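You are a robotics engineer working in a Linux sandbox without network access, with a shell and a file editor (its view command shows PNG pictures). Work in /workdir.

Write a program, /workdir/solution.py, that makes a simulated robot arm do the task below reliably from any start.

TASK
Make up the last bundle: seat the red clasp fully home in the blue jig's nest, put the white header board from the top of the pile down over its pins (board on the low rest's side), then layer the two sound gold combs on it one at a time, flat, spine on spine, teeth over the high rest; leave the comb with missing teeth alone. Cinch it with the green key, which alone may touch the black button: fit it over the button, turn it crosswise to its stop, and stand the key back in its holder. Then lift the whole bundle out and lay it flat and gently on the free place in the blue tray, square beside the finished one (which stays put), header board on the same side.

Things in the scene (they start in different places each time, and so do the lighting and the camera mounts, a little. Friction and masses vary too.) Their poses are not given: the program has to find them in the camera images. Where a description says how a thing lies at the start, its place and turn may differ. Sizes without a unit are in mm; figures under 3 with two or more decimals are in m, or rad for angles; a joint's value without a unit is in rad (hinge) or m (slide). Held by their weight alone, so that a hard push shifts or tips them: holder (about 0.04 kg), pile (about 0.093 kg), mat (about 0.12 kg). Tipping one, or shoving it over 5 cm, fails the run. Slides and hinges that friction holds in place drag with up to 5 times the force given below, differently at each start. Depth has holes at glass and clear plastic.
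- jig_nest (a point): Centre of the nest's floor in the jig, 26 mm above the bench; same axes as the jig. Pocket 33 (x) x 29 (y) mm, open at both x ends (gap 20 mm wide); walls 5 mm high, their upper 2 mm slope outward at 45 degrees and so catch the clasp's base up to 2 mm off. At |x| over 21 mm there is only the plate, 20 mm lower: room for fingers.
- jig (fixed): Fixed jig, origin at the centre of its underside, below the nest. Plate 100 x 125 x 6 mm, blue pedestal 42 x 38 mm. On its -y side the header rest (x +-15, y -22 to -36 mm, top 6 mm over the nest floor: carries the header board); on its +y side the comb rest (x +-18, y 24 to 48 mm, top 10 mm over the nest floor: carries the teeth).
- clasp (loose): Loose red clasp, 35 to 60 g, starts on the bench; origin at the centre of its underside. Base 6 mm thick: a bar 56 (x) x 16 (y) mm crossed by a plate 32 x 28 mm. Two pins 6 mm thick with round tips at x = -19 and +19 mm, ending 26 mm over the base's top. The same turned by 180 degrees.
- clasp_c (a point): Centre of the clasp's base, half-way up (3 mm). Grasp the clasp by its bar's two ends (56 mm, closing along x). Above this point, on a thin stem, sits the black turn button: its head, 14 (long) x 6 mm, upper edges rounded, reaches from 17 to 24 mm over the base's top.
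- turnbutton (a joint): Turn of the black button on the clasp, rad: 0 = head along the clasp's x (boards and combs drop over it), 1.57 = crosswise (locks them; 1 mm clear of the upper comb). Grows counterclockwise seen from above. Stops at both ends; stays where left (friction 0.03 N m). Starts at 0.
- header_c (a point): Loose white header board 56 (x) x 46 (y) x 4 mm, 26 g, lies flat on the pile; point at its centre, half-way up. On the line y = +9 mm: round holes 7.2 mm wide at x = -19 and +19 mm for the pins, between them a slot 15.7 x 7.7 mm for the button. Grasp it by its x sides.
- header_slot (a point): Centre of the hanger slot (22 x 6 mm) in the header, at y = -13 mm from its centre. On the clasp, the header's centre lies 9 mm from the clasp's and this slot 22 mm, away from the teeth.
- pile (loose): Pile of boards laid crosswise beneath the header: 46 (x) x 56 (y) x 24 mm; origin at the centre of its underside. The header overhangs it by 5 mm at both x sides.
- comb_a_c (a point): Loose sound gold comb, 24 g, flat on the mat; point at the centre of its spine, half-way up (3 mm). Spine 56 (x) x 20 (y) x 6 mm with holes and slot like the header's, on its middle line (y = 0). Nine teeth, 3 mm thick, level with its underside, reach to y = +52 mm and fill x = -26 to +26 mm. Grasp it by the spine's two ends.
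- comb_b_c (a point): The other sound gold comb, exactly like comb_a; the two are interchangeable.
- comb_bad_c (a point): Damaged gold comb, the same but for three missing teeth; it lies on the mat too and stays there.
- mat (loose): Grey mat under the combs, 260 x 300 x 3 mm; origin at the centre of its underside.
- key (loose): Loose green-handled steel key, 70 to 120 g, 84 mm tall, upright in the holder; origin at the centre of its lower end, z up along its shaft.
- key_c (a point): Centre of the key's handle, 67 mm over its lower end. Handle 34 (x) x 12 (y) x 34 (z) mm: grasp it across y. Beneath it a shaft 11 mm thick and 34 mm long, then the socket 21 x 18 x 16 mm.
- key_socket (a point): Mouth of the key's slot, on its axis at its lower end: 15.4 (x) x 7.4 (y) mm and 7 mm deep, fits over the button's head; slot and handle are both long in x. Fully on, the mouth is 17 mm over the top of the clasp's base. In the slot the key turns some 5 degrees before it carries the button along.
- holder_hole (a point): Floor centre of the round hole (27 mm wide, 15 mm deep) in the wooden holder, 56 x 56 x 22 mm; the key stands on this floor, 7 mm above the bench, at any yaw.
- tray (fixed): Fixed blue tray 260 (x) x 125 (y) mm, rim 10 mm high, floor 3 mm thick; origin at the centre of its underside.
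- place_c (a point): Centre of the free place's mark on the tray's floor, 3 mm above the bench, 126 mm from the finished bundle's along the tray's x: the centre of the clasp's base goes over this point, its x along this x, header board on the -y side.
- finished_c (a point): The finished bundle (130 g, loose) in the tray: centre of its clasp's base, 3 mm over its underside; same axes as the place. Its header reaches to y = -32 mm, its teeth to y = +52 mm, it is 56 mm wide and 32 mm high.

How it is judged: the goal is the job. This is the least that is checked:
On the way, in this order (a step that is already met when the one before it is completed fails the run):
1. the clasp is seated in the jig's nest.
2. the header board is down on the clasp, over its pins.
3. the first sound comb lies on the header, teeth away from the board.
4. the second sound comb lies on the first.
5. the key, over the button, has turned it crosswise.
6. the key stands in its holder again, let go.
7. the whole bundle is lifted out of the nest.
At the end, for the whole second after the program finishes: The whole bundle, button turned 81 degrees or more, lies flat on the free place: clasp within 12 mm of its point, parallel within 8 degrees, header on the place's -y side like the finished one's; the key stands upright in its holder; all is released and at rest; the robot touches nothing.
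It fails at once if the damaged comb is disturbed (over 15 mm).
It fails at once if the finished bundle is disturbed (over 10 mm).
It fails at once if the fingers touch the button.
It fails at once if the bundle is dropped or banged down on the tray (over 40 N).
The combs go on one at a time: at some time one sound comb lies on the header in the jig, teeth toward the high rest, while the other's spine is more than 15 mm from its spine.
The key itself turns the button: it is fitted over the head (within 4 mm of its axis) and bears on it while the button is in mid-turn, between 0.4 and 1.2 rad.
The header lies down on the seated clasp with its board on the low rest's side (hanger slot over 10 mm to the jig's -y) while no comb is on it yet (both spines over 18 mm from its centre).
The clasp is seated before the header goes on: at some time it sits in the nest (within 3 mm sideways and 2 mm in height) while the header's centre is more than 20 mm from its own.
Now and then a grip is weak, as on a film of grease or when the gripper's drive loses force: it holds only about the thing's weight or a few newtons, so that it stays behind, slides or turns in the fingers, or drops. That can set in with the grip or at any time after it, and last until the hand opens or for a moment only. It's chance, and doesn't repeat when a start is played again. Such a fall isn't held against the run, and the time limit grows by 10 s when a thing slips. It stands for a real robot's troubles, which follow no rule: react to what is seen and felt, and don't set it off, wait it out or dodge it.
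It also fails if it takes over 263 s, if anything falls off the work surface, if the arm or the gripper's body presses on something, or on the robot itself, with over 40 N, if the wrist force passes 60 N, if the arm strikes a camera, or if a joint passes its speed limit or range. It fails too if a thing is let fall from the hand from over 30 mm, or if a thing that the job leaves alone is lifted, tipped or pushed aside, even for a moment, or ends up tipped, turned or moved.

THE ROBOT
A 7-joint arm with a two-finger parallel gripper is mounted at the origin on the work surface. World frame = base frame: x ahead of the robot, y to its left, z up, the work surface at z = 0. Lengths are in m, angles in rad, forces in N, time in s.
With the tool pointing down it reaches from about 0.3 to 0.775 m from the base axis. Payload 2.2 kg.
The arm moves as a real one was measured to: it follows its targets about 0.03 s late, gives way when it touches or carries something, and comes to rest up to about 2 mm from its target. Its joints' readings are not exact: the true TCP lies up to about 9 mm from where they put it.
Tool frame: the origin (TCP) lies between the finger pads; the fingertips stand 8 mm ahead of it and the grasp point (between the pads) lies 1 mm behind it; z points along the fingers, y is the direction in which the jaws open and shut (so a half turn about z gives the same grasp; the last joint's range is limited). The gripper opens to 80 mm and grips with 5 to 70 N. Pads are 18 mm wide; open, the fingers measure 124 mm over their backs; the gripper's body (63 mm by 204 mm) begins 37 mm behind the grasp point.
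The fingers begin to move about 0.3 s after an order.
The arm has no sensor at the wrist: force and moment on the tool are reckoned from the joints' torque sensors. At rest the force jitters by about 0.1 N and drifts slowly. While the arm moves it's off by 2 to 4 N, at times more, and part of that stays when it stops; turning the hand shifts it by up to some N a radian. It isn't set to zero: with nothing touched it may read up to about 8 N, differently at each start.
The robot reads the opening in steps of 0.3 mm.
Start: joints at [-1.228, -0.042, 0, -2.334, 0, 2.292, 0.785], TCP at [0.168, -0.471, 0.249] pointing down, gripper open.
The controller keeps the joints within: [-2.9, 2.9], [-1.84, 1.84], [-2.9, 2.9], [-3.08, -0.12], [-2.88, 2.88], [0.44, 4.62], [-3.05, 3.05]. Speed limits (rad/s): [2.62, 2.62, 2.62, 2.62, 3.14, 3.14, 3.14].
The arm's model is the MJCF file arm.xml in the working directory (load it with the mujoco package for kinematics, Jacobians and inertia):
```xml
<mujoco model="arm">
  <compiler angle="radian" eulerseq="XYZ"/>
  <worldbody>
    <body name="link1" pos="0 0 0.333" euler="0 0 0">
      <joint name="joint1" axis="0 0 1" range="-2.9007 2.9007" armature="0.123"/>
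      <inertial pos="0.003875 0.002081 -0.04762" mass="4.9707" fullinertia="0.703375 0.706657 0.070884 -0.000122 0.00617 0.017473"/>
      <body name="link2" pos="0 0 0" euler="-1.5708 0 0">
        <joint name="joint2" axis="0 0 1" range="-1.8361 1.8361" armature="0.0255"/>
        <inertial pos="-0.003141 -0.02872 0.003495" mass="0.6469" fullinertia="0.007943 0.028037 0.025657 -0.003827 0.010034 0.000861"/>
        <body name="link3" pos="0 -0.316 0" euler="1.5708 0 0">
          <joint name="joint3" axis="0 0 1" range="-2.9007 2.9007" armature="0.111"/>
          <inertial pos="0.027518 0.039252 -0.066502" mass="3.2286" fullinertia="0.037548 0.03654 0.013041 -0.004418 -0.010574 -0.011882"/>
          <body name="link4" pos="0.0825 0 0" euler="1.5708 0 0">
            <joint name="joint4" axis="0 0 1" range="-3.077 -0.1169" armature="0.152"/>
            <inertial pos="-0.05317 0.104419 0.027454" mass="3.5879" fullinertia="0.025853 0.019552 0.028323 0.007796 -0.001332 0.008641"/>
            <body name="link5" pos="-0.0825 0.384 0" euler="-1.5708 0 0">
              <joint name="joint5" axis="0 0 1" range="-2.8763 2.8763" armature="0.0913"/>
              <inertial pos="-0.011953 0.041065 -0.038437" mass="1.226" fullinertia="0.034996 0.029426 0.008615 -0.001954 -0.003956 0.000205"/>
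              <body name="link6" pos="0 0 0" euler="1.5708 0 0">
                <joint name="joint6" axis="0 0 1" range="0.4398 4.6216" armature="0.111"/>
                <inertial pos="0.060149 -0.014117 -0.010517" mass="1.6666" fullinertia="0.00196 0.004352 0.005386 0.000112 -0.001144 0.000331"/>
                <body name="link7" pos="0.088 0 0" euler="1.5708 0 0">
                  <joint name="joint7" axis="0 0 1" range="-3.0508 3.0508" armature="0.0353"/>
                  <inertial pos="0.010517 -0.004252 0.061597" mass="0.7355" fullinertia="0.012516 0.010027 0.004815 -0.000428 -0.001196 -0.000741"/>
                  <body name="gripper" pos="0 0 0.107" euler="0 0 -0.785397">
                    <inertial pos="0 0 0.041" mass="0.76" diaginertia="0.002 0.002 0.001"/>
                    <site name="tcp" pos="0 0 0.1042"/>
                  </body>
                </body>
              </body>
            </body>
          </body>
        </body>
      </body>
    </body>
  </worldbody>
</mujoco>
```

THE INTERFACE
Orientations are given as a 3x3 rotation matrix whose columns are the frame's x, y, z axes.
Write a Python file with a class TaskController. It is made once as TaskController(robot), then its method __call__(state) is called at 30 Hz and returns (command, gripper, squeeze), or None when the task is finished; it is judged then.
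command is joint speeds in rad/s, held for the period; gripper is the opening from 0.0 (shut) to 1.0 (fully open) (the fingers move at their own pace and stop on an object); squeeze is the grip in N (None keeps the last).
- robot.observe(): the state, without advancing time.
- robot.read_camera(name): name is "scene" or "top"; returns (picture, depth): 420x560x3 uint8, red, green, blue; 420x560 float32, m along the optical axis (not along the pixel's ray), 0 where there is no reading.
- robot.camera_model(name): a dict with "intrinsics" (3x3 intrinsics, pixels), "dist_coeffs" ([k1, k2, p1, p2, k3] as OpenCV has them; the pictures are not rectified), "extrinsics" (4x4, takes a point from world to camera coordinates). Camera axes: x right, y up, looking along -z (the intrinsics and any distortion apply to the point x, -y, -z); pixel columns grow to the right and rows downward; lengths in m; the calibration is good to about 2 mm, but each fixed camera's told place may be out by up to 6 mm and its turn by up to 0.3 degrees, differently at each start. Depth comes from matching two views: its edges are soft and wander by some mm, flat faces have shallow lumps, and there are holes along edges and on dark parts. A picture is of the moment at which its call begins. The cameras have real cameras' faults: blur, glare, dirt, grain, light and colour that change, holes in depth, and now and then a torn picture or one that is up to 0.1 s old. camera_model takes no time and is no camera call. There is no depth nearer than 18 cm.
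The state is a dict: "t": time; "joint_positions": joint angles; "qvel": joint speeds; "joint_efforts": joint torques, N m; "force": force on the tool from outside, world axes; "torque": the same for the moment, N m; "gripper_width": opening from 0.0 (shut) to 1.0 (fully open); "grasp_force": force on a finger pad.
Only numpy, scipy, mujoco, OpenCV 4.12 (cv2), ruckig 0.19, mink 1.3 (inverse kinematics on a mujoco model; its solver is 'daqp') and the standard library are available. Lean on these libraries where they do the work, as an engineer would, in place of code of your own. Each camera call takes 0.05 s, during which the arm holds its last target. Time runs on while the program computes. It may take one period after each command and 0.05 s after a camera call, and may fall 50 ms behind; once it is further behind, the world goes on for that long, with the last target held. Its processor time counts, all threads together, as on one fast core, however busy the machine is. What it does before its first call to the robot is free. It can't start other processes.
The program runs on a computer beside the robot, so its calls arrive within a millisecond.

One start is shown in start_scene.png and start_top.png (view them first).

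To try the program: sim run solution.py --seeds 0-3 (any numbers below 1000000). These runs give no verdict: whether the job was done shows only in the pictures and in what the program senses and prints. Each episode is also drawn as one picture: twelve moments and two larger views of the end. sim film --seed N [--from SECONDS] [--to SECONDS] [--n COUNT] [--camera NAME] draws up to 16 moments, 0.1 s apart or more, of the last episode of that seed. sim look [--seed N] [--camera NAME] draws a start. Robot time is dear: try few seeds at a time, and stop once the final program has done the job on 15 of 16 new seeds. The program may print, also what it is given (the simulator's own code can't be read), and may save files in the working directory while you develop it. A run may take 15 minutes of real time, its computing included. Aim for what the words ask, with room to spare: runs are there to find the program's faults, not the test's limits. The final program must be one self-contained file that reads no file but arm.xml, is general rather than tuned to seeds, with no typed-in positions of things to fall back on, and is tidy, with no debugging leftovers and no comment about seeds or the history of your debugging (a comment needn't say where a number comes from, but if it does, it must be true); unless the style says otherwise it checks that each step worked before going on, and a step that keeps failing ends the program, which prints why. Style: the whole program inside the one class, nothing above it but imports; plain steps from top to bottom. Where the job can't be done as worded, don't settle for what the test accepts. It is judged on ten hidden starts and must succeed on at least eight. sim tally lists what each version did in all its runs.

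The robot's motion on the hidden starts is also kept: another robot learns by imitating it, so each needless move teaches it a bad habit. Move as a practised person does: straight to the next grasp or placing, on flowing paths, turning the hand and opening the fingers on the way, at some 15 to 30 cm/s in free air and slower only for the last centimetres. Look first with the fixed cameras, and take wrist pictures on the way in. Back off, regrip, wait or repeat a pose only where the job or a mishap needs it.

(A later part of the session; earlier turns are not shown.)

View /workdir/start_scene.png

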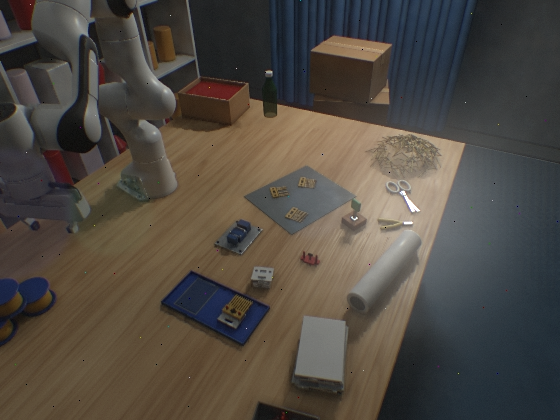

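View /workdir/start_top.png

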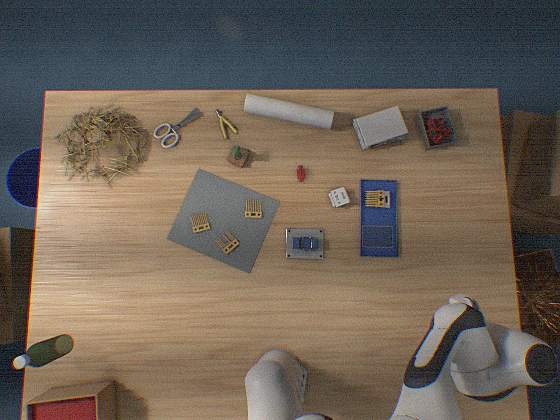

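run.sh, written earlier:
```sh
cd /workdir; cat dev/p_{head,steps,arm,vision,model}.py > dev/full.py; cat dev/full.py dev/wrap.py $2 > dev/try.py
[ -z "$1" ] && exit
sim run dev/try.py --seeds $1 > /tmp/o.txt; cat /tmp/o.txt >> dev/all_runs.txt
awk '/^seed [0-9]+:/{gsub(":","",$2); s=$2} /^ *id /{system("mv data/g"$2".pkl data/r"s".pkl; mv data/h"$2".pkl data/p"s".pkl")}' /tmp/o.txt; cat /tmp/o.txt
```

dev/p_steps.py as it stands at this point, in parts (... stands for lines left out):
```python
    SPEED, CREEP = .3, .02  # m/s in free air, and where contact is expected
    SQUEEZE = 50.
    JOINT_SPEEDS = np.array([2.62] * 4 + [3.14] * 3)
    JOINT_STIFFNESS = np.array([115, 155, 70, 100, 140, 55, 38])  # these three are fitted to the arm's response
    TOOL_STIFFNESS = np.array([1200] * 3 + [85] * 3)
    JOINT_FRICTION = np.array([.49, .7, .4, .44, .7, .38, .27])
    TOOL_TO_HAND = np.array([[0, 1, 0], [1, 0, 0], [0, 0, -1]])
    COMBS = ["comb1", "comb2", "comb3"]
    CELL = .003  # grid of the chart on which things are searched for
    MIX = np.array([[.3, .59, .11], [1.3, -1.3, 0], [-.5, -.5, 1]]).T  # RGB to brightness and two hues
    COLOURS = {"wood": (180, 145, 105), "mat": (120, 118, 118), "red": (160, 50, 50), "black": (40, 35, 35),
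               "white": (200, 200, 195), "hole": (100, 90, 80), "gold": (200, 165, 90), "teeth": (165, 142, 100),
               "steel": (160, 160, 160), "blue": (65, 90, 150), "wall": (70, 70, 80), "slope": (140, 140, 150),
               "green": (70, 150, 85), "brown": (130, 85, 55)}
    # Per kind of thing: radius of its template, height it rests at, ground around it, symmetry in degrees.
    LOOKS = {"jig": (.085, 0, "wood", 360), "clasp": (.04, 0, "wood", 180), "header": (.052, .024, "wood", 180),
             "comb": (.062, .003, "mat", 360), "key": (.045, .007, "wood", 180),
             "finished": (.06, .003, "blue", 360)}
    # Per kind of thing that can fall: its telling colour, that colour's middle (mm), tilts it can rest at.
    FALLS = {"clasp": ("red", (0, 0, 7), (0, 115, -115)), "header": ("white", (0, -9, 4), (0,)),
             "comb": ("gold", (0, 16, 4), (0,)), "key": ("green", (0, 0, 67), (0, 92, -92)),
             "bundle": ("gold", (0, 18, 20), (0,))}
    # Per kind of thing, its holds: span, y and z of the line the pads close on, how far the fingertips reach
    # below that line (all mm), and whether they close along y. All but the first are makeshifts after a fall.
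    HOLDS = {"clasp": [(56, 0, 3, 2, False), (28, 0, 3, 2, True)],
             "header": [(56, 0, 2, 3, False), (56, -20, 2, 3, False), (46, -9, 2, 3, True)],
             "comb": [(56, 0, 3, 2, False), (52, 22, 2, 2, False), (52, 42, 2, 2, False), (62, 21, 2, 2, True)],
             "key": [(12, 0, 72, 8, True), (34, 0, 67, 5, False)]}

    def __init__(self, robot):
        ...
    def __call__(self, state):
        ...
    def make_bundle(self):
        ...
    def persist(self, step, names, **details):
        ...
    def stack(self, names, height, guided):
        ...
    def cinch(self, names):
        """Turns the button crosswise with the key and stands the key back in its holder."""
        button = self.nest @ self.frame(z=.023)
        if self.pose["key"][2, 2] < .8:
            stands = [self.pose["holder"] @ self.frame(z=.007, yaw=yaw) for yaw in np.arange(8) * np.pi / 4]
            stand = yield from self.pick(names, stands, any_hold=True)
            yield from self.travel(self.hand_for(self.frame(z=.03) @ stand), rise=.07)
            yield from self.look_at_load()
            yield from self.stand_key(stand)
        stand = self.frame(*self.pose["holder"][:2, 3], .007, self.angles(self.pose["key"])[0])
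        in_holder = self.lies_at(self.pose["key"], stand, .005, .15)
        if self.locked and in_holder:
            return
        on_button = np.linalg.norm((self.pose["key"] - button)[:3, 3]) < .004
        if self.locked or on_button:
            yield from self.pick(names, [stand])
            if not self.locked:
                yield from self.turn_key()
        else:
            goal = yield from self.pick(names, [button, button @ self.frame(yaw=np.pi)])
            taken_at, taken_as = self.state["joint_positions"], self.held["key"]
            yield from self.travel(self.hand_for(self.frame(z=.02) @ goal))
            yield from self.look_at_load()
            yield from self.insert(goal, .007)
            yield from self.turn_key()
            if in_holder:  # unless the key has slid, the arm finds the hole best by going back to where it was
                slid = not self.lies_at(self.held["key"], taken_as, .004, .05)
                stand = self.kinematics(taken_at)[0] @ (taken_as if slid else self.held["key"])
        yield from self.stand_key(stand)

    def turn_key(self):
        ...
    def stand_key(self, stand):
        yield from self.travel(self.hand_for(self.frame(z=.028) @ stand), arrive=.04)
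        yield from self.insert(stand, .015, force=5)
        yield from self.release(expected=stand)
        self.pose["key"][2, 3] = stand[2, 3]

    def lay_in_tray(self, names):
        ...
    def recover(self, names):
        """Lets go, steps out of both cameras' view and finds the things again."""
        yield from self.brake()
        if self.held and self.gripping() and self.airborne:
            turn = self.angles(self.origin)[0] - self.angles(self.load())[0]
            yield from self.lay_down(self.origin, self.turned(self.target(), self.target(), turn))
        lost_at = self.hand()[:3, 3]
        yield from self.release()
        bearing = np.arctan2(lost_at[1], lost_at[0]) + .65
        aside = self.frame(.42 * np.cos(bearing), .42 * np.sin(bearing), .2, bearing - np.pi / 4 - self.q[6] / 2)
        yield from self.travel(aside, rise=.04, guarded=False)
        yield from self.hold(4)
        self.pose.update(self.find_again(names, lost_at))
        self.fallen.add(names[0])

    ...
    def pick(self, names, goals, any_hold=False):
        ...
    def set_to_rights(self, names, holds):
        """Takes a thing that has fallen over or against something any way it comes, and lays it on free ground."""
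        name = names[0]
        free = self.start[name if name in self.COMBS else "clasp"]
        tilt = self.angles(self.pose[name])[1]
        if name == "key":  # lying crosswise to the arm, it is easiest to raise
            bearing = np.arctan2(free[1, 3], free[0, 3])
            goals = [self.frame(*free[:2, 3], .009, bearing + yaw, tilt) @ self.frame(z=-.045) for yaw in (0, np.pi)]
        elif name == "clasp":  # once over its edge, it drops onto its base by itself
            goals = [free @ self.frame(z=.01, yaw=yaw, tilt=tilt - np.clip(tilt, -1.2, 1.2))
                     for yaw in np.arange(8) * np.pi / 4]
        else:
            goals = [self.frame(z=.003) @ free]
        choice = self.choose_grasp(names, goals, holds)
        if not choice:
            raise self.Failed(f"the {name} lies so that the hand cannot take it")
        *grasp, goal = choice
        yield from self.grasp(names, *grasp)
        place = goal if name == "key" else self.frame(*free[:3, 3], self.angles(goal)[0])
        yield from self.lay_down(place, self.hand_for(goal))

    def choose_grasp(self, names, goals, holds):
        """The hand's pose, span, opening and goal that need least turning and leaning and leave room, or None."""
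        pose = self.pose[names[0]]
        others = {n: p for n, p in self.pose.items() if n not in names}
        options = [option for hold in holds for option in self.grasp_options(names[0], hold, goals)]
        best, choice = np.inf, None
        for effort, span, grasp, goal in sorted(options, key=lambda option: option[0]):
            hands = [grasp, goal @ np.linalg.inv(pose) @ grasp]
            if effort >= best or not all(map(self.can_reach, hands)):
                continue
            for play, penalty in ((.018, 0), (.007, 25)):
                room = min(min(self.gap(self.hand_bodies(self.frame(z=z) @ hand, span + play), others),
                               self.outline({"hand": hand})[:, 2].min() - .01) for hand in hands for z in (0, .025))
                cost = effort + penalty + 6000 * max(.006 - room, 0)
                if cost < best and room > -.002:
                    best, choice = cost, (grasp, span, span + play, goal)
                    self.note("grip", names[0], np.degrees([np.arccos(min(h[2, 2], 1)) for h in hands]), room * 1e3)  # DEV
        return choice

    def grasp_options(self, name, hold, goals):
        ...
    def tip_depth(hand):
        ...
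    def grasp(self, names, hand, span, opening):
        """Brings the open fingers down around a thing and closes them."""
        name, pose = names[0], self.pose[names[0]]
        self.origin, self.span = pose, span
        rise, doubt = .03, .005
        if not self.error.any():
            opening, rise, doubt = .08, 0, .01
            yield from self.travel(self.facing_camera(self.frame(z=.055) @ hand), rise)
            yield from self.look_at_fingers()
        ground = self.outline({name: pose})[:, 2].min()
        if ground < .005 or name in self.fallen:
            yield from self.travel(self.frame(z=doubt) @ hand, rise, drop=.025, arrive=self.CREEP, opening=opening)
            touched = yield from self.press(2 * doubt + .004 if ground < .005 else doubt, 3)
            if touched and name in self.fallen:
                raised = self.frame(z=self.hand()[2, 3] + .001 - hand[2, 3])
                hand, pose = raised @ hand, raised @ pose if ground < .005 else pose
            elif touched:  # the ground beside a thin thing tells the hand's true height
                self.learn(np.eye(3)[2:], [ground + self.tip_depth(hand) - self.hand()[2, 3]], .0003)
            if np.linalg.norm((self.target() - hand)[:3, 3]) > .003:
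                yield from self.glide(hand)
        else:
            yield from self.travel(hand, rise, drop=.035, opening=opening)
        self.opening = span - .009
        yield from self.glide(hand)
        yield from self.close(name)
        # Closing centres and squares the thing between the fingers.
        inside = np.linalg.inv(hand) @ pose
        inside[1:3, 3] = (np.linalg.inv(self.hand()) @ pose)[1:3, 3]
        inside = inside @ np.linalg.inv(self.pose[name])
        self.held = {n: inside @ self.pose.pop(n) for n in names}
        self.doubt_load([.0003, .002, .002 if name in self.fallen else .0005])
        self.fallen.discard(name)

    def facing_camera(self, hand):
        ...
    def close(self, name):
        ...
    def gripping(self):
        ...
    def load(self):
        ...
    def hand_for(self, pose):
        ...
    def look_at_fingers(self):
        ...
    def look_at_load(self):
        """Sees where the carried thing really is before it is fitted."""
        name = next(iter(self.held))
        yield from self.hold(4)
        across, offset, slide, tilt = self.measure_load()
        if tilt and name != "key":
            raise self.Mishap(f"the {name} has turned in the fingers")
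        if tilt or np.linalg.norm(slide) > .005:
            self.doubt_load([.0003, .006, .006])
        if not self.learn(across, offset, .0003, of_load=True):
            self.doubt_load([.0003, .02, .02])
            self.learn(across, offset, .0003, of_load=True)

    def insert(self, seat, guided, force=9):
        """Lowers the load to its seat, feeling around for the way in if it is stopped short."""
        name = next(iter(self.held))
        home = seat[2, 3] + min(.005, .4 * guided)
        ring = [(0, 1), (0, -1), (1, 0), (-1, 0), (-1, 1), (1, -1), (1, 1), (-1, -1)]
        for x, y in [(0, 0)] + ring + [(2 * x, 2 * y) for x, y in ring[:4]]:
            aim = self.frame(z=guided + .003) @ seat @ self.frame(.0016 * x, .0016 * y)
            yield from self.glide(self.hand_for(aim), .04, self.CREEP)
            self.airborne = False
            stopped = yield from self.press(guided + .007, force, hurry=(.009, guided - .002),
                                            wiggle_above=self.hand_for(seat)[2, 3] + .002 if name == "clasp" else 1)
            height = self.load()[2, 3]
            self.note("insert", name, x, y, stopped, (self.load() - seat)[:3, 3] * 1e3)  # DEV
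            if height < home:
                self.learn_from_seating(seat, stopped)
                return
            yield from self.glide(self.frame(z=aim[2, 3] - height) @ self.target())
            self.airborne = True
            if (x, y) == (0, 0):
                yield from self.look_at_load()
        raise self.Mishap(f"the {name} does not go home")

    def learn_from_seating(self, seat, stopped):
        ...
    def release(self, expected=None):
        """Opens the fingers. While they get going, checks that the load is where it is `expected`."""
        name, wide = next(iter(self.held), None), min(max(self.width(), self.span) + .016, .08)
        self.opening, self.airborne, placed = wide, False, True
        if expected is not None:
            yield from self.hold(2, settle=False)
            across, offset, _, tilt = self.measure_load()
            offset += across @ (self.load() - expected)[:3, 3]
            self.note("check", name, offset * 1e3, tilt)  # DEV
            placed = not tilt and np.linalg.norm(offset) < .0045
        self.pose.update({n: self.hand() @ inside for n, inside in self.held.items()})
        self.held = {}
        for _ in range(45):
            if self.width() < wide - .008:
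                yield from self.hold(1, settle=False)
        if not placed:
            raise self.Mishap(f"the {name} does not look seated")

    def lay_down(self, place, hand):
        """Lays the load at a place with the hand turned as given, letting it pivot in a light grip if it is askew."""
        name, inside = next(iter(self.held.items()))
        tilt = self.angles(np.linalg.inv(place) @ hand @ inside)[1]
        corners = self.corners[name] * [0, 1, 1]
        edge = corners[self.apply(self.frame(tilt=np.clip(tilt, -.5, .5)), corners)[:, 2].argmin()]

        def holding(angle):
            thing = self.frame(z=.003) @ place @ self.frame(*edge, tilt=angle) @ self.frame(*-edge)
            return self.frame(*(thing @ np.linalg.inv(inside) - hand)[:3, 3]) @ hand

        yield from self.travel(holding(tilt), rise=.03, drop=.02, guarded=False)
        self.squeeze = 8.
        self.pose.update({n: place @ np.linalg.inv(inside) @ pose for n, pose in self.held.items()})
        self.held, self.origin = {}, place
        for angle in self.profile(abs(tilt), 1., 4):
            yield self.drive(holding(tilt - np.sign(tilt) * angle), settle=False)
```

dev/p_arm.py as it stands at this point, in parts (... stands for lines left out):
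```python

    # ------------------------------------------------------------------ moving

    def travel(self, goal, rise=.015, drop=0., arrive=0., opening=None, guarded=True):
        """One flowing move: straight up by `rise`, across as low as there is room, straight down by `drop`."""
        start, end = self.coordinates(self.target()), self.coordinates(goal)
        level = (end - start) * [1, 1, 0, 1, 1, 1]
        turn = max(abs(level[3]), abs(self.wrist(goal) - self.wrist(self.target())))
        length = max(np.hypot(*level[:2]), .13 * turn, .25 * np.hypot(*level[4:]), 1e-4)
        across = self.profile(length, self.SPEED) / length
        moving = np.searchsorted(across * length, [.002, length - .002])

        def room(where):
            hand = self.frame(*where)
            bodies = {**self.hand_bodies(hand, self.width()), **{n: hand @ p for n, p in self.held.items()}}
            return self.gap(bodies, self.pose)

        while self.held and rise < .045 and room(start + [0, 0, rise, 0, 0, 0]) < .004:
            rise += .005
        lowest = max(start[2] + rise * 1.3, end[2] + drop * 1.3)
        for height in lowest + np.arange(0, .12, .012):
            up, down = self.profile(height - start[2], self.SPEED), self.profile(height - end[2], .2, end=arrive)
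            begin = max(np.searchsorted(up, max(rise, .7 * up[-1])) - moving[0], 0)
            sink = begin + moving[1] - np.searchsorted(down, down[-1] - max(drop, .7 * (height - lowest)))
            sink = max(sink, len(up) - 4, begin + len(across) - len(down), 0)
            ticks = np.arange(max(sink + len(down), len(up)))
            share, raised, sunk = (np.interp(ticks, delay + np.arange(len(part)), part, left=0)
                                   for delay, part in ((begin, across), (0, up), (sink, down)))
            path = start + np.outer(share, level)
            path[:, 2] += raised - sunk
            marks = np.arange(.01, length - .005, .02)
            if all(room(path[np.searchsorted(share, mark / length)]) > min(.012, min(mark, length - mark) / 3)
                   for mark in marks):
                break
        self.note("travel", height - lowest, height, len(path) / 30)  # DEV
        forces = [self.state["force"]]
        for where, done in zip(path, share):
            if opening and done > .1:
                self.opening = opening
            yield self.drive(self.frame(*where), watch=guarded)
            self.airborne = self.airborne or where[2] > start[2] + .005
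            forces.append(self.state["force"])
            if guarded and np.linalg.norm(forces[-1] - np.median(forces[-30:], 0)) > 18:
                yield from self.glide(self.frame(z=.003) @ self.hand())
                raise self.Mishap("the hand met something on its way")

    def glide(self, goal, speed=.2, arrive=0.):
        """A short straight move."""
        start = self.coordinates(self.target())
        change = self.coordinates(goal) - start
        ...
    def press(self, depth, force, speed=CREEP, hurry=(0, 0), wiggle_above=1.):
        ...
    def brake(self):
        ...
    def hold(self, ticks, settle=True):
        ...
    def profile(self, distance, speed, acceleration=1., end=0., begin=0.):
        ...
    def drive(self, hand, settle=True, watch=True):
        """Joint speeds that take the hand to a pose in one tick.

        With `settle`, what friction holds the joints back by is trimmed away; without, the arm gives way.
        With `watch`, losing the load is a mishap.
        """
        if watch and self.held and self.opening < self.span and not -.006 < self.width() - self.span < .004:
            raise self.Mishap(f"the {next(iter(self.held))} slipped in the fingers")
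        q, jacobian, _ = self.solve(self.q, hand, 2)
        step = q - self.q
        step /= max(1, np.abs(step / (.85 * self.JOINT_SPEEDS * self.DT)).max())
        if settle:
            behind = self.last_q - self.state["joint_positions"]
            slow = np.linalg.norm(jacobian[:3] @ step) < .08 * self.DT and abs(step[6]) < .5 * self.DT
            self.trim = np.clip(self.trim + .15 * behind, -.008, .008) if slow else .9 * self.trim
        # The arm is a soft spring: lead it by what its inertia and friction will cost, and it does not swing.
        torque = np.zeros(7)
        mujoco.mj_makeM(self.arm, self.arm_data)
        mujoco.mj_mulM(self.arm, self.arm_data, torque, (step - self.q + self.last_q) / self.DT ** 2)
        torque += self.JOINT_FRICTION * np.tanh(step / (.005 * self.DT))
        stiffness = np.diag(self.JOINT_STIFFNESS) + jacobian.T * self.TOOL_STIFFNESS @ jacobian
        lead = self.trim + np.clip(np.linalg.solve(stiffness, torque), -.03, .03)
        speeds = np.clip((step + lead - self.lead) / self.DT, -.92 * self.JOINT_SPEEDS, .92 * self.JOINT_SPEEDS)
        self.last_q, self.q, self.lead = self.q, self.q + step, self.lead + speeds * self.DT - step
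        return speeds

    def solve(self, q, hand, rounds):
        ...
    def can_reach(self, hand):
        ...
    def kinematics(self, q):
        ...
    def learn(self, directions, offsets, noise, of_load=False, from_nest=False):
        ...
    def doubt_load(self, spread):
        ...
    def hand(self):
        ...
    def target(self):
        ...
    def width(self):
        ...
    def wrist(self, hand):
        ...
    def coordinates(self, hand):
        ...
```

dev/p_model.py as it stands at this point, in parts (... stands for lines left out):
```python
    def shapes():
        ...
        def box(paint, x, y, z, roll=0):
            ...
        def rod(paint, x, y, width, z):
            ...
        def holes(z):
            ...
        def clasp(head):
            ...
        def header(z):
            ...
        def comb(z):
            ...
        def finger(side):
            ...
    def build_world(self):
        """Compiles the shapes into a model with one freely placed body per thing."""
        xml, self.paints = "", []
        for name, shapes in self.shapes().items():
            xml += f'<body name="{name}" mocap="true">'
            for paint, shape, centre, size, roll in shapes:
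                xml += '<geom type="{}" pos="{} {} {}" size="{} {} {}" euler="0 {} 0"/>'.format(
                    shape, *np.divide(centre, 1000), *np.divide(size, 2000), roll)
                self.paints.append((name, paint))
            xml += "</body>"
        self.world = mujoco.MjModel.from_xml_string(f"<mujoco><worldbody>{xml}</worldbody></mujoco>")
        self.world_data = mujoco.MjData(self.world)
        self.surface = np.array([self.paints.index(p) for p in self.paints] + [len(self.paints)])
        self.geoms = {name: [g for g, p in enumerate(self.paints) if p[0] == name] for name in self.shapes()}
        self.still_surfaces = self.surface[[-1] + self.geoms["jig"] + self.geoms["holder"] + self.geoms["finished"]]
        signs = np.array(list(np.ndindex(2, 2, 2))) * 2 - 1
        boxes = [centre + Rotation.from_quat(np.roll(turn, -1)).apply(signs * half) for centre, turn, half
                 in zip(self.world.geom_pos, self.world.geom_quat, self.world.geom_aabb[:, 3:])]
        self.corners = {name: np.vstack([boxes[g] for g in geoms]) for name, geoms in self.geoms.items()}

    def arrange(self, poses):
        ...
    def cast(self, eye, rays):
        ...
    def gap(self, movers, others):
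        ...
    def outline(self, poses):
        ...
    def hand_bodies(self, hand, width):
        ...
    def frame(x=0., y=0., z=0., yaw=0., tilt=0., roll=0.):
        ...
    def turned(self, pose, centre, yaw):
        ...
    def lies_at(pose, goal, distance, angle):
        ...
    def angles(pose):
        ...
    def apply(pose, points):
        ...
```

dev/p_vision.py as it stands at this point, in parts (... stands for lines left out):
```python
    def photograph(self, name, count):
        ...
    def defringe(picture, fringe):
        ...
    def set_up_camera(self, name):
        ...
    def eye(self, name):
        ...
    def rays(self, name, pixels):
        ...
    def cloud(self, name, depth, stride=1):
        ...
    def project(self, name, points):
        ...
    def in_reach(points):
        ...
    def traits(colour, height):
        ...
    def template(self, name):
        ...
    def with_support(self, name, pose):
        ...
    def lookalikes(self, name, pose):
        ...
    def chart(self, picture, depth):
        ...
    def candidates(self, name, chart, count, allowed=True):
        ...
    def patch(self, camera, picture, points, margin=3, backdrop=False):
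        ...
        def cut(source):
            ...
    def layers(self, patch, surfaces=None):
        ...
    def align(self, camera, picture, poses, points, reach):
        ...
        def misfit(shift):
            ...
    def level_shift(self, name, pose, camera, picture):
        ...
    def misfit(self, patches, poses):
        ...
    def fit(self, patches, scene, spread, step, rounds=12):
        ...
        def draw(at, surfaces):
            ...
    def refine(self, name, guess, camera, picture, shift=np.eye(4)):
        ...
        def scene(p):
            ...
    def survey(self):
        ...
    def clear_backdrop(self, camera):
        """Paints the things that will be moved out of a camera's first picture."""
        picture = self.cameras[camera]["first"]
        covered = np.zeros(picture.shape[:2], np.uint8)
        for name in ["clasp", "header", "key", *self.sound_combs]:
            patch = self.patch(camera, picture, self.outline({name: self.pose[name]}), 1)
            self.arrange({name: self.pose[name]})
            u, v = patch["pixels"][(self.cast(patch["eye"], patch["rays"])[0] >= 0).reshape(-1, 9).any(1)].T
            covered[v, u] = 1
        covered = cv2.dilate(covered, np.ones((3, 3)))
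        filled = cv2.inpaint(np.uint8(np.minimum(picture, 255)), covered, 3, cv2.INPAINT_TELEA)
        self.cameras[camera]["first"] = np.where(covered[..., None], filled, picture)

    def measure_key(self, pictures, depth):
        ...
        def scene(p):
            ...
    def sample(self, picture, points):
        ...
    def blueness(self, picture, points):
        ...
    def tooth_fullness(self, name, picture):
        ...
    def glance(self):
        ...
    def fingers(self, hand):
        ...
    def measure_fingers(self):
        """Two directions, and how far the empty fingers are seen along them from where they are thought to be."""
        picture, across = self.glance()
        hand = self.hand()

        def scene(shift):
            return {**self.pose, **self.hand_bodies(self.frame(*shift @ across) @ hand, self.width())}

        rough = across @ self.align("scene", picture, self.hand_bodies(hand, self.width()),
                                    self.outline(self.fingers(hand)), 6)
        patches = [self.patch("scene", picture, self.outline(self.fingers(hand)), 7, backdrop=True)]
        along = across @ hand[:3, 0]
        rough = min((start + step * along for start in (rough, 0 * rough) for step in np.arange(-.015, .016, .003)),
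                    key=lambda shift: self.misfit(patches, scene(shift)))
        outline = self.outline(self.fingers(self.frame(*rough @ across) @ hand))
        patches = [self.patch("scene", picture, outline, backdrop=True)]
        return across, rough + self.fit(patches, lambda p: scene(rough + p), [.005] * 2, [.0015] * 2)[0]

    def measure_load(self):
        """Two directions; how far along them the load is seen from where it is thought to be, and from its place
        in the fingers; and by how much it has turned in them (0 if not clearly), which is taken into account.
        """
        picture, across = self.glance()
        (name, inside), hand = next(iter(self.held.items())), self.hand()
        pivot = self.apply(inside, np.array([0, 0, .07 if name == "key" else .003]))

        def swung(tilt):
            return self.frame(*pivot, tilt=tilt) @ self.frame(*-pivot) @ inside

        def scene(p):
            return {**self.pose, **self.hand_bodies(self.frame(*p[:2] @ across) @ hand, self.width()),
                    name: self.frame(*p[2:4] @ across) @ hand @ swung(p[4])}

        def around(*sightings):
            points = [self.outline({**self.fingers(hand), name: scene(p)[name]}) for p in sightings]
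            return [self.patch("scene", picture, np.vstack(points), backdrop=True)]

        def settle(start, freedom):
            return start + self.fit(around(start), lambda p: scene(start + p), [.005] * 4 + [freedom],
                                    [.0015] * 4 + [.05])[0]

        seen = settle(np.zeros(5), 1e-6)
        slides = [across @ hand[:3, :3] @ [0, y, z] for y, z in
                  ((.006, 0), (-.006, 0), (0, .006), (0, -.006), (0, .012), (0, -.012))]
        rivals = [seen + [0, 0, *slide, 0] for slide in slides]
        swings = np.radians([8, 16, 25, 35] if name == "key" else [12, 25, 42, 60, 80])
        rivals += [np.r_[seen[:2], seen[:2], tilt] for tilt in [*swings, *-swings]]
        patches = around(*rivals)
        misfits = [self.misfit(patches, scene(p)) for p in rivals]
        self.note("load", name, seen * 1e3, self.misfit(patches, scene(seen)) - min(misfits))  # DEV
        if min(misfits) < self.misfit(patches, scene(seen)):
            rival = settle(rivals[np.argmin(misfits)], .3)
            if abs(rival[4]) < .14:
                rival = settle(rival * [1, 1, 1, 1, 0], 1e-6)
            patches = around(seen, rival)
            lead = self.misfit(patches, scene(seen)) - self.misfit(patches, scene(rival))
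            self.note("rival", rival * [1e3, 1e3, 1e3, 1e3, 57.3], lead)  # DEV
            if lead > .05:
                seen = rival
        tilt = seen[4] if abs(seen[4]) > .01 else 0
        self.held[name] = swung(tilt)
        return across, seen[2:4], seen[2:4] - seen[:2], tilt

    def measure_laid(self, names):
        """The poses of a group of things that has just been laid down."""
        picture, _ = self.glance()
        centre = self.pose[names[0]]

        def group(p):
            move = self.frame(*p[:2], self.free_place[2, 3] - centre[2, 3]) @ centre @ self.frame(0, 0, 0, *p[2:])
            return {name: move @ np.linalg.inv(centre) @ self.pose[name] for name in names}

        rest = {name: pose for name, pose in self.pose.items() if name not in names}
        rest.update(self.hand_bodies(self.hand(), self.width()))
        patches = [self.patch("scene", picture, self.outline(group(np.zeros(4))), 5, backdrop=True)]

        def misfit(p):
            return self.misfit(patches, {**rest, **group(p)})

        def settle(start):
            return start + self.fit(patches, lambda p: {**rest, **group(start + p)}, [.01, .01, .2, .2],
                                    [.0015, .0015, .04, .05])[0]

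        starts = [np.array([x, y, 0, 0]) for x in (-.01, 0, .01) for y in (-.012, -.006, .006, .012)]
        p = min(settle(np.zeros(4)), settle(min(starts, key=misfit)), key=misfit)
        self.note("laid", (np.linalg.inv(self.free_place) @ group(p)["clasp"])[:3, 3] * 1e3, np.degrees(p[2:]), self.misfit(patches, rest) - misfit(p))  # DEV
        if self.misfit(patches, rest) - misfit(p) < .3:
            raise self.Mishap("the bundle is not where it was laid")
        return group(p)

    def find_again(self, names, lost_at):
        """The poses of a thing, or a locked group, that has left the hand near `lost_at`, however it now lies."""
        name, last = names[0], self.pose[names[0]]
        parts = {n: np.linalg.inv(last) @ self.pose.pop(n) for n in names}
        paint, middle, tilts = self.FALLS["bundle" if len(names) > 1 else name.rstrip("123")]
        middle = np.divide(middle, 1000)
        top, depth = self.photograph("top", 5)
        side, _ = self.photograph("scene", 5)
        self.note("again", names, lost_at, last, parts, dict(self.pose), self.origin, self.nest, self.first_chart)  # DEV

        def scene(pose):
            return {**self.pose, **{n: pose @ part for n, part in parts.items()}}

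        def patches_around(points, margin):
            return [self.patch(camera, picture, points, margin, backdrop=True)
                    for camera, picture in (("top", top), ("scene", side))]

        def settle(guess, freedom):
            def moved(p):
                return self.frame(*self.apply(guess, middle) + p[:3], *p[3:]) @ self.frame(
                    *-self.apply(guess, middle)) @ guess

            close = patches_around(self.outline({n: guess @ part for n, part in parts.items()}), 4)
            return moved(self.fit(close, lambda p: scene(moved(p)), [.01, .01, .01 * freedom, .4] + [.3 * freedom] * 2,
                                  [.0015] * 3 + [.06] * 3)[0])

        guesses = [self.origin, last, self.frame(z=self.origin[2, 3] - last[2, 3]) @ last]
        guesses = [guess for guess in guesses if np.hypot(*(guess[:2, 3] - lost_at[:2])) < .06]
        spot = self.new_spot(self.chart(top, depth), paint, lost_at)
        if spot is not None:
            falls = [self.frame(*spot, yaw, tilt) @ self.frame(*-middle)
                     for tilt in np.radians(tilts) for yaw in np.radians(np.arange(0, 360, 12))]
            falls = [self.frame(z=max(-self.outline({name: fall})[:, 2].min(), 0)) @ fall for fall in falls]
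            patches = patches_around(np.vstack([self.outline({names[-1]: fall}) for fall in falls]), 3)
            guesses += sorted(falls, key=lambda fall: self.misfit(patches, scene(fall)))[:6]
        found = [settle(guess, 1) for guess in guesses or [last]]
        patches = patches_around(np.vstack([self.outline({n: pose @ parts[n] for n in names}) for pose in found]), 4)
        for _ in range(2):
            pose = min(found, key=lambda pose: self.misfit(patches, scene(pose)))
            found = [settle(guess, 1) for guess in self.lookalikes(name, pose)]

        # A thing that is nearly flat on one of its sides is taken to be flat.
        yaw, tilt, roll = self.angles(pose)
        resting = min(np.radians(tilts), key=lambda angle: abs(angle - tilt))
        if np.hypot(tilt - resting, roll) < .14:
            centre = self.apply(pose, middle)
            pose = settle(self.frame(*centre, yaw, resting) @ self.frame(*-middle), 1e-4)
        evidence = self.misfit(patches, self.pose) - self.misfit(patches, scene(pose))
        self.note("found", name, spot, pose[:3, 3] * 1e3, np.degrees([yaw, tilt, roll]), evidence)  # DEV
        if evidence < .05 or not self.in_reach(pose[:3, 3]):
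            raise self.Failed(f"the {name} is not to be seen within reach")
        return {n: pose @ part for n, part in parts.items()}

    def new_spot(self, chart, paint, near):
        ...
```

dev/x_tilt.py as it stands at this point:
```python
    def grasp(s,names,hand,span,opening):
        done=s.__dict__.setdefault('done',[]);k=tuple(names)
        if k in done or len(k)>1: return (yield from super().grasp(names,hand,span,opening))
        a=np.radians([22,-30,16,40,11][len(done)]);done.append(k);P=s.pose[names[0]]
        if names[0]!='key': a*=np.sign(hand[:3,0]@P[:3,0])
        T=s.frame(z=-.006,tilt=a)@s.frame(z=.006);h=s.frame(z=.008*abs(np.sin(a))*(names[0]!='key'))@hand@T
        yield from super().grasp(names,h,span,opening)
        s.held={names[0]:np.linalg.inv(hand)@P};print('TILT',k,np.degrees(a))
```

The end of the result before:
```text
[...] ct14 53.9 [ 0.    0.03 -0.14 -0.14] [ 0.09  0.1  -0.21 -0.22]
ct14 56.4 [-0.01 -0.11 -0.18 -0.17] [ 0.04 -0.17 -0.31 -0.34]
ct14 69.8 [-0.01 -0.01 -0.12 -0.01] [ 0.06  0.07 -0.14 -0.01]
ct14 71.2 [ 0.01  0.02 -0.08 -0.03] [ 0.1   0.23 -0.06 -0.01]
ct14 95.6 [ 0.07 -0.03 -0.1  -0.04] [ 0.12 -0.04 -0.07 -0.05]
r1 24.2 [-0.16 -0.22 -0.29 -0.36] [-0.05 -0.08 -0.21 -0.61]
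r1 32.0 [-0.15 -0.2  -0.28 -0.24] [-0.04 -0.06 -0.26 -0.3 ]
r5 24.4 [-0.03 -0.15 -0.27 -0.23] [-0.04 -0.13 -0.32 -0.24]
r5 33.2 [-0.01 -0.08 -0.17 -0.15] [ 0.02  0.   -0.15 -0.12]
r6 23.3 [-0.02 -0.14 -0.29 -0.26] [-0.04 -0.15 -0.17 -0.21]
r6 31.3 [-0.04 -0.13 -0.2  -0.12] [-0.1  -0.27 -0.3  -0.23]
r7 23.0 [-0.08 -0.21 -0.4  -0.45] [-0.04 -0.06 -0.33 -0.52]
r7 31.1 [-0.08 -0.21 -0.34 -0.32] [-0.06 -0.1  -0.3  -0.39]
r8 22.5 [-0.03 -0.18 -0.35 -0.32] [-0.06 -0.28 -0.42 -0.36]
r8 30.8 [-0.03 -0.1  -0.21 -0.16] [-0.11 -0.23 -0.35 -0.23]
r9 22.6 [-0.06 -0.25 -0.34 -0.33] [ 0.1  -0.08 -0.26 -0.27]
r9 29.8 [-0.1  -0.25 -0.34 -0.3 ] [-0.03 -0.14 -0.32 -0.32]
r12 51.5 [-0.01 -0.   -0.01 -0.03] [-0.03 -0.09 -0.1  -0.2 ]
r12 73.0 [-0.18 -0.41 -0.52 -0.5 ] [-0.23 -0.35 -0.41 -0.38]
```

```bash
cd /workdir; python - <<'E'
exec(open('dev/ed.py').read())
S.cut("    # Per kind of thing that can fall","    # Per kind of thing, its holds",'''    # Per kind of thing that can fall: its telling colour, that colour's middle (mm), tilts and rolls it can rest at.
    FALLS = {"clasp": ("red", (0, 0, 7), [(0, 0), (115, 0), (-115, 0), (180, 0)]),
             "header": ("white", (0, -9, 4), [(0, 0)]), "comb": ("gold", (0, 16, 4), [(0, 0)]),
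             "key": ("green", (0, 0, 67), [(0, 0), (92, 0), (0, 84)]), "bundle": ("gold", (0, 18, 20), [(0, 0)])}
'''.replace(", (-115, 0), (180, 0)",""))
S.cut("            turn = self.angles(self.origin)","        lost_at =","            yield from self.put_aside(names)\n")
S.cut("        free = self.start[name if","    def choose_grasp",'''        pose, free = self.pose[name], self.free_ground(names)
        tilt, yaws = self.angles(pose)[1], np.arange(8) * np.pi / 4 if names == ["clasp"] else [0]
        # Once it is over its edge, a toppled thing drops onto its base by itself.
        goals = [free @ self.frame(z=.01, yaw=yaw, tilt=tilt - np.clip(tilt, -1.2, 1.2)) for yaw in yaws]
        choice = name != "key" and self.choose_grasp(names, goals, holds)
        if choice:
            place = self.frame(*free[:3, 3], self.angles(choice[-1])[0])
        else:  # it is easiest to raise when it lies crosswise to the arm
            turn = np.arctan2(free[1, 3], free[0, 3]) - np.arctan2(pose[1, 2], pose[0, 2])
            middle = self.frame(*self.outline({name: pose}).mean(0)[:2], self.outline({name: pose})[:, 2].min())
            goals = [self.frame(*(free - middle)[:3, 3]) @ self.turned(pose, middle, turn + quarter)
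                     for quarter in (-np.pi / 2, np.pi / 2)]
            choice = self.choose_grasp(names, goals, holds)
            if not choice:
                raise self.Failed(f"the {name} lies so that the hand cannot take it")
            place = choice[-1]
        yield from self.grasp(names, *choice[:-1])
        yield from self.lay_down(place, self.hand_for(choice[-1]))

    def free_ground(self, names):
        """A pose in which things can be laid down in passing: a place that is known to be empty."""
        if len(names) > 1:
            return self.free_place
        return self.start[names[0] if names[0] in self.COMBS else "clasp"]

    def put_aside(self, names):
        """Lays the load on free ground, turned so that the hand has room there."""
        free = self.free_ground(names)
        yaws = [0] if names[-1] in self.COMBS else np.arange(8) * np.pi / 4

        def hand_at(place):
            hand = self.turned(self.target(), self.load(), self.angles(place)[0] - self.angles(self.load())[0])
            return self.frame(*(place - self.load())[:3, 3]) @ hand

        def effort(place):
            room = self.gap(self.hand_bodies(hand_at(place), .08), self.pose)
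            wrist = self.wrist(hand_at(place))
            return abs(wrist - self.q[6]) + 100 * (abs(wrist) > 2.9) - 1000 * min(room, .01)

        place = min((free @ self.frame(yaw=yaw) for yaw in yaws), key=effort)
        yield from self.lay_down(place, self.hand_for(place) if names == ["key"] else hand_at(place))

''')
S.r('''        yield from self.travel(holding(tilt), rise=.03, drop=.02, guarded=False)
        self.squeeze = 8.
''','''        yield from self.travel(self.frame(z=.03) @ holding(tilt), rise=.03, arrive=.05, guarded=False)
        self.squeeze = 8.
        yield from self.glide(holding(tilt), .05)
''')
S.cut("        ring = [(0, 1)","            aim =",'''        offsets = [(0, 0), (0, 0), (0, 1), (0, -1), (1, 0), (-1, 0)]
        if name in ("clasp", "key"):
            offsets += [(-1.3, 1.3), (1.3, -1.3), (1.3, 1.3), (-1.3, -1.3)]
        for attempt, (x, y) in enumerate(offsets):
''')
S.r('''            if (x, y) == (0, 0):
                yield from self.look_at_load()
''','''            if attempt == 0:
                if np.linalg.norm((seat - self.pose["holder"])[:2, 3]) < .02:
                    self.measure_holder({"scene": self.glance()[0]})
                    seat = self.frame(*(self.pose["holder"] - seat)[:2, 3]) @ seat
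                yield from self.look_at_load()
''').r("                self.learn_from_seating(seat, stopped)\n                return\n","                self.learn_from_seating(seat, stopped)\n                return seat\n").r("        yield from self.insert(stand,","        stand = yield from self.insert(stand,")
S.r("feeling around for the way in if it is stopped short.\"\"\"","looking again and feeling around if it is stopped short. Returns the seat.\"\"\"")
S.r("rise, drop=.035, opening=opening)","rise, drop=.035, opening=opening, closing=span - .009)")
S.r("across, offset, _, tilt = self.measure_load()","across, offset, _, tilt = self.measure_load(proof=.06)").r("= self.measure_load()","= self.measure_load(proof=.02)")
S.r("on_button = np.linalg.norm((self.pose[\"key\"] - button)[:3, 3]) < .004","on_button = np.linalg.norm((self.pose[\"key\"] - button)[:3, 3]) < .004")
A.r("opening=None, guarded=True","opening=None, closing=None, guarded=True").r('''straight down by `drop`."""''','''straight down by `drop`.

        The fingers go to `opening` on the way, and are told `closing` just early enough to move on arrival.
        """''')
A.r('''        for where, done in zip(path, share):
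            if opening and done > .1:
''','''        for where, done, ticks_left in zip(path, share, ticks[::-1]):
            if closing and ticks_left < 6:
                self.opening = closing
            elif opening and done > .1:
''').r(".13 * turn",".15 * turn").r(".85 * self.JOINT",".78 * self.JOINT").r(".92 *",".85 *")
A.r('''met something on its way")
''','''met something on its way")
        for _ in range(60):  # the joints' speed limits may have held it back
            if self.lies_at(self.target(), goal, .001, .01):
                break
            yield self.drive(goal, watch=guarded)
''')
M.r(' + self.geoms["holder"] + self.geoms["fin',' + self.geoms["fin')
V.r('["clasp", "header", "key", *self.sound','["clasp", "header", "key", "holder", *self.sound')
V.r("def measure_load(self):","def measure_load(self, proof):")
V.cut('''        """Two directions; how far''',"        picture, across = self.glance()\n        (name",'''        """Returns two directions, how far along them the load is seen from where it is thought to be and from its
        place in the fingers, and its turn in them. A slip is believed if it lowers the misfit by `proof`.
        """
''')
V.r("if min(misfits) < self.misfit(patches, scene(seen)):","if min(misfits) < self.misfit(patches, scene(seen)) + .05 - proof:").r("if lead > .05:","if lead > (proof if abs(rival[4]) > .3 else .06):")
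V.r("    def measure_laid(",'''    def measure_holder(self, pictures):
        """Finds the light holder again, which the key may have dragged along."""
        holder = self.pose["holder"]
        rest = {**self.pose, **self.hand_bodies(self.hand(), self.width()),
                **{name: self.hand() @ inside for name, inside in self.held.items()}}

        def scene(p):
            return {**rest, "holder": self.frame(*p[:2]) @ holder @ self.frame(yaw=p[2])}

        patches = [self.patch(camera, picture, self.outline({"holder": holder}), 7, backdrop=True)
                   for camera, picture in pictures.items()]
        starts = [np.array([x - 2, y - 2, 0]) * .007 for x, y in np.ndindex(5, 5)]
        start = min(starts, key=lambda p: self.misfit(patches, scene(p)))
        p = start + self.fit(patches, lambda p: scene(start + p), [.01, .01, .5], [.0015, .0015, .06])[0]
        self.note("holder", p * [1e3, 1e3, 57])  # DEV
        self.pose["holder"] = scene(p)["holder"]

    def measure_laid(''')
V.r("paint, middle, tilts =","paint, middle, rests =").r("        middle = np.divide(middle, 1000)\n","        middle, rests = np.divide(middle, 1000), [self.frame(0, 0, 0, 0, *rest) for rest in np.radians(rests)]\n")
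V.r('''        self.note("again",''','''        if name == "key":
            self.measure_holder({"top": top, "scene": side})
        self.note("again",''')
V.r('''[self.frame(*spot, yaw, tilt) @ self.frame(*-middle)
                     for tilt in np.radians(tilts) for yaw''','''[self.frame(*spot, yaw) @ rest @ self.frame(*-middle)
                     for rest in rests for yaw''')
V.cut("        yaw, tilt, roll = self.angles(pose)\n","        evidence =",'''        rest = max(rests, key=lambda rest: rest[2, :3] @ pose[2, :3])
        if rest[2, :3] @ pose[2, :3] > np.cos(.14):
            level = self.frame(*self.apply(pose, middle), self.angles(pose @ rest.T)[0])
            pose = settle(level @ rest @ self.frame(*-middle), 1e-4)
''').r("np.degrees([yaw, tilt, roll])","np.degrees(self.angles(pose))")
V.r("        spot = self.new_spot(",'''        if name == "key":
            guesses.append(self.frame(*self.pose["holder"][:2, 3], .007, self.angles(last)[0]))
        spot = self.new_spot(''')
V.r('''        guesses = [guess for guess in guesses if np.hypot(*(guess[:2, 3] - lost_at[:2])) < .06]
''','').r("        spot = self.new_spot(","        guesses = [guess for guess in guesses if np.hypot(*(guess[:2, 3] - lost_at[:2])) < .06]\n        spot = self.new_spot(")
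E
sed -i 's/\[22,-30,16,40,11\]/[22,-25,35,50,5]/; s/h=s.frame(z=.008\*/h=s.frame(z=.003*/' dev/x_tilt.py
bash dev/run.sh 11 dev/x_drop.py; bash dev/run.sh 15 dev/x_drop.py; bash dev/run.sh 14 dev/x_tilt.py
```

```text
seed 11: ran (124.1 s, 16.0 s of it while the program computed)
  peaks : {'wrist_N': 11.92, 'joint_speed': 0.63}
  printed:
    DROP ('clasp',) 8.5833 [ 0.57 -0.17  0.06]
    At 9.0 s the clasp slipped in the fingers; looking again.
    12.02 found clasp [ 0.56 -0.09  0.  ] [555.84 -94.59   0.52] [170.73   0.     0.  ] 1.0699
    20.00 insert clasp 0 0 True [-0.22  0.22  0.23]
    20.07 check clasp [ 0.15 -0.24] 0
    DROP ('header',) 23.825 [ 0.5  -0.07  0.08]
    At 24.2 s the header slipped in the fingers; looking again.
    27.12 found header [ 0.55  0.18 -0.  ] [533.21  -4.59  31.21] [-16.51  -0.     0.  ] 0.5308
    DROP ('comb3',) 34.5083 [0.56 0.26 0.11]
    At 34.9 s the comb3 slipped in the fingers; looking again.
    37.94 found comb3 [ 0.52  0.15 -0.  ] [528.31 133.84   0.26] [47.14  0.    0.  ] 0.49
    47.45 insert comb3 0 0 True [ 0.1   0.88 -0.93]
    47.52 check comb3 [ 0.05 -0.6 ] 0
    DROP ('comb1',) 52.2167 [0.47 0.19 0.08]
    At 52.6 s the comb1 slipped in the fingers; looking again.
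    55.55 found comb1 [ 0.49  0.11 -0.  ] [500.16 101.58  -1.87] [52.04 -0.   -0.  ] 0.7668
    62.49 rival [-2.17 -1.1  -0.97  0.1   0.  ] 0.0003
    64.55 insert comb1 0 0 True [ 0.05 -0.14 -0.02]
    64.62 check comb1 [ 0.29 -0.34] 0
    DROP ('key',) 68.2917 [0.56 0.05 0.14]
    At 68.7 s the key slipped in the fingers; looking again.
    71.49 holder [ 1.26  0.6  -1.33]
    71.49 found key [0.58 0.1  0.03] [610.02 155.24  28.87] [-30.24  92.     0.  ] 0.4515
    At 80.1 s the key had to be laid afresh; looking again.
    83.28 holder [ 0.84  2.58 -1.61]
    83.28 found key [ 0.58 -0.3   0.01] [ 611.77 -241.93    7.55] [-25.92  92.    -0.  ] 0.9263
    90.97 rival [-2.79 -1.83 -4.53  1.36 -0.  ] 0.0032
    93.71 insert key 0 0 True [0.99 0.05 1.44]
    93.78 check key [0.42 0.12] 0
    99.69 insert key 0 0 True [ 0.49 -0.25 -0.3 ]
    102.49 stop 108.862 0.0118
    105.86 insert key 0 0 True [ 0.51 -0.06 -0.01]
    105.92 check key [ 0.77 -0.45] 0
    DROP ('clasp', 'header', 'comb3', 'comb1') 108.8583 [ 0.53 -0.02  0.05]
    At 109.3 s the clasp slipped in the fingers; looking again.
    112.36 found clasp [ 0.54 -0.13  0.01] [ 528.   -145.85   -3.07] [-29.89  -0.    -0.  ] 0.5454
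    122.29 laid [-0.46 -0.28 -0.  ] [ 0.39 -1.61] 0.9444
    The bundle lies in the tray after 122.3 s.
    id 106309
seed 11 drawn, picture: /workdir/pics/film_38_11.png
1 run
seed 15: ran (71.08 s, 12.09 s of it while the program computed)
  peaks : {'wrist_N': 11.35, 'joint_speed': 0.66}
  printed:
    DROP ('clasp',) 8.3083 [ 0.57 -0.08  0.06]
    At 8.7 s the clasp slipped in the fingers; looking again.
    11.54 found clasp [ 0.5  -0.03  0.01] [498.45 -29.85   4.82] [-15.93  -2.66   9.74] 1.2391
    At 21.2 s the clasp had to be laid afresh; looking again.
    24.25 found clasp [ 0.59 -0.09  0.01] [595.59 -92.18  -0.13] [-0.25 -0.   -0.  ] 1.4111
    32.36 insert clasp 0 0 True [ 0.52 -0.07 -2.11]
    32.42 check clasp [ 0.57 -1.27] 0
    DROP ('header',) 35.7917 [ 0.56 -0.18  0.08]
    At 36.2 s the header slipped in the fingers; looking again.
    39.12 found header [ 0.5  -0.09  0.  ] [495.57 -76.6    4.88] [-6.64  1.3  10.11] 1.162
    44.88 WEAK header 0.0469 0.0
    At 44.9 s the fingers got no firm hold of the header; looking again.
    47.74 found header [ 0.5  -0.09  0.  ] [498.6  -77.08   4.41] [-7.08  2.   10.5 ] 1.3116
    53.17 WEAK header 0.0469 0.0
    At 53.2 s the fingers got no firm hold of the header; looking again.
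    56.08 found header [ 0.5  -0.09  0.  ] [498.63 -77.11   4.41] [-7.13  1.86 10.63] 1.3026
    61.82 WEAK header 0.0469 0.0
    At 61.8 s the fingers got no firm hold of the header; looking again.
    64.72 found header [ 0.5  -0.09  0.  ] [498.61 -77.11   4.46] [-7.16  2.05 10.54] 1.3067
    69.78 WEAK header 0.0469 0.0
    Stopped at 69.8 s: five tries failed, the last because the fingers got no firm hold of the header
    id 25109
seed 15 drawn, picture: /workdir/pics/film_39_15.png
1 run
seed 14: ran (12.67 s, 1.81 s of it while the program computed)
  peaks : {'wrist_N': 4.72, 'joint_speed': 0.56}
  printed:
    TILT ('clasp',) -22.0
    9.07 rival [ 0.34 -2.68  2.66 -3.84 20.86] 0.1615
    At 9.1 s the clasp has turned in the fingers; looking again.
    Traceback (most recent call last):
      File "/workdir/dev/try.py", line 1442, in __call__
        try: r = super().__call__(st)
                 ~~~~~~~~~~~~~~~~^^^^
      File "/workdir/dev/try.py", line 80, in __call__
        return next(self.job), self.opening / .08, self.squeeze
               ~~~~^^^^^^^^^^
      File "/workdir/dev/try.py", line 96, in make_bundle
        yield from self.persist(self.stack, ["clasp"], height=0, guided=.005)
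      File "/workdir/dev/try.py", line 112, in persist
        yield from self.recover(names)
      File "/workdir/dev/try.py", line 199, in recover
        yield from self.put_aside(names)
      File "/workdir/dev/try.py", line 265, in put_aside
        yield from self.lay_down(place, self.hand_for(place) if names == ["key"] else hand_at(place))
      File "/workdir/dev/try.py", line 464, in lay_down
        yield from self.glide(holding(tilt), .05)
      File "/workdir/dev/try.py", line 531, in glide
        yield self.drive(self.frame(*start + change * done / length))
              ~~~~~~~~~~^^^^^^^^^^^^^^^^^^^^^^^^^^^^^^^^^^^^^^^^^^^^^
      File "/workdir/dev/try.py", line 605, in drive
        raise self.Mishap(f"the {next(iter(self.held))} slipped in the fingers")
    program.TaskController.Mishap: the clasp slipped in the fingers
    
    id 228420
seed 14 drawn, picture: /workdir/pics/film_40_14.png
1 run
```

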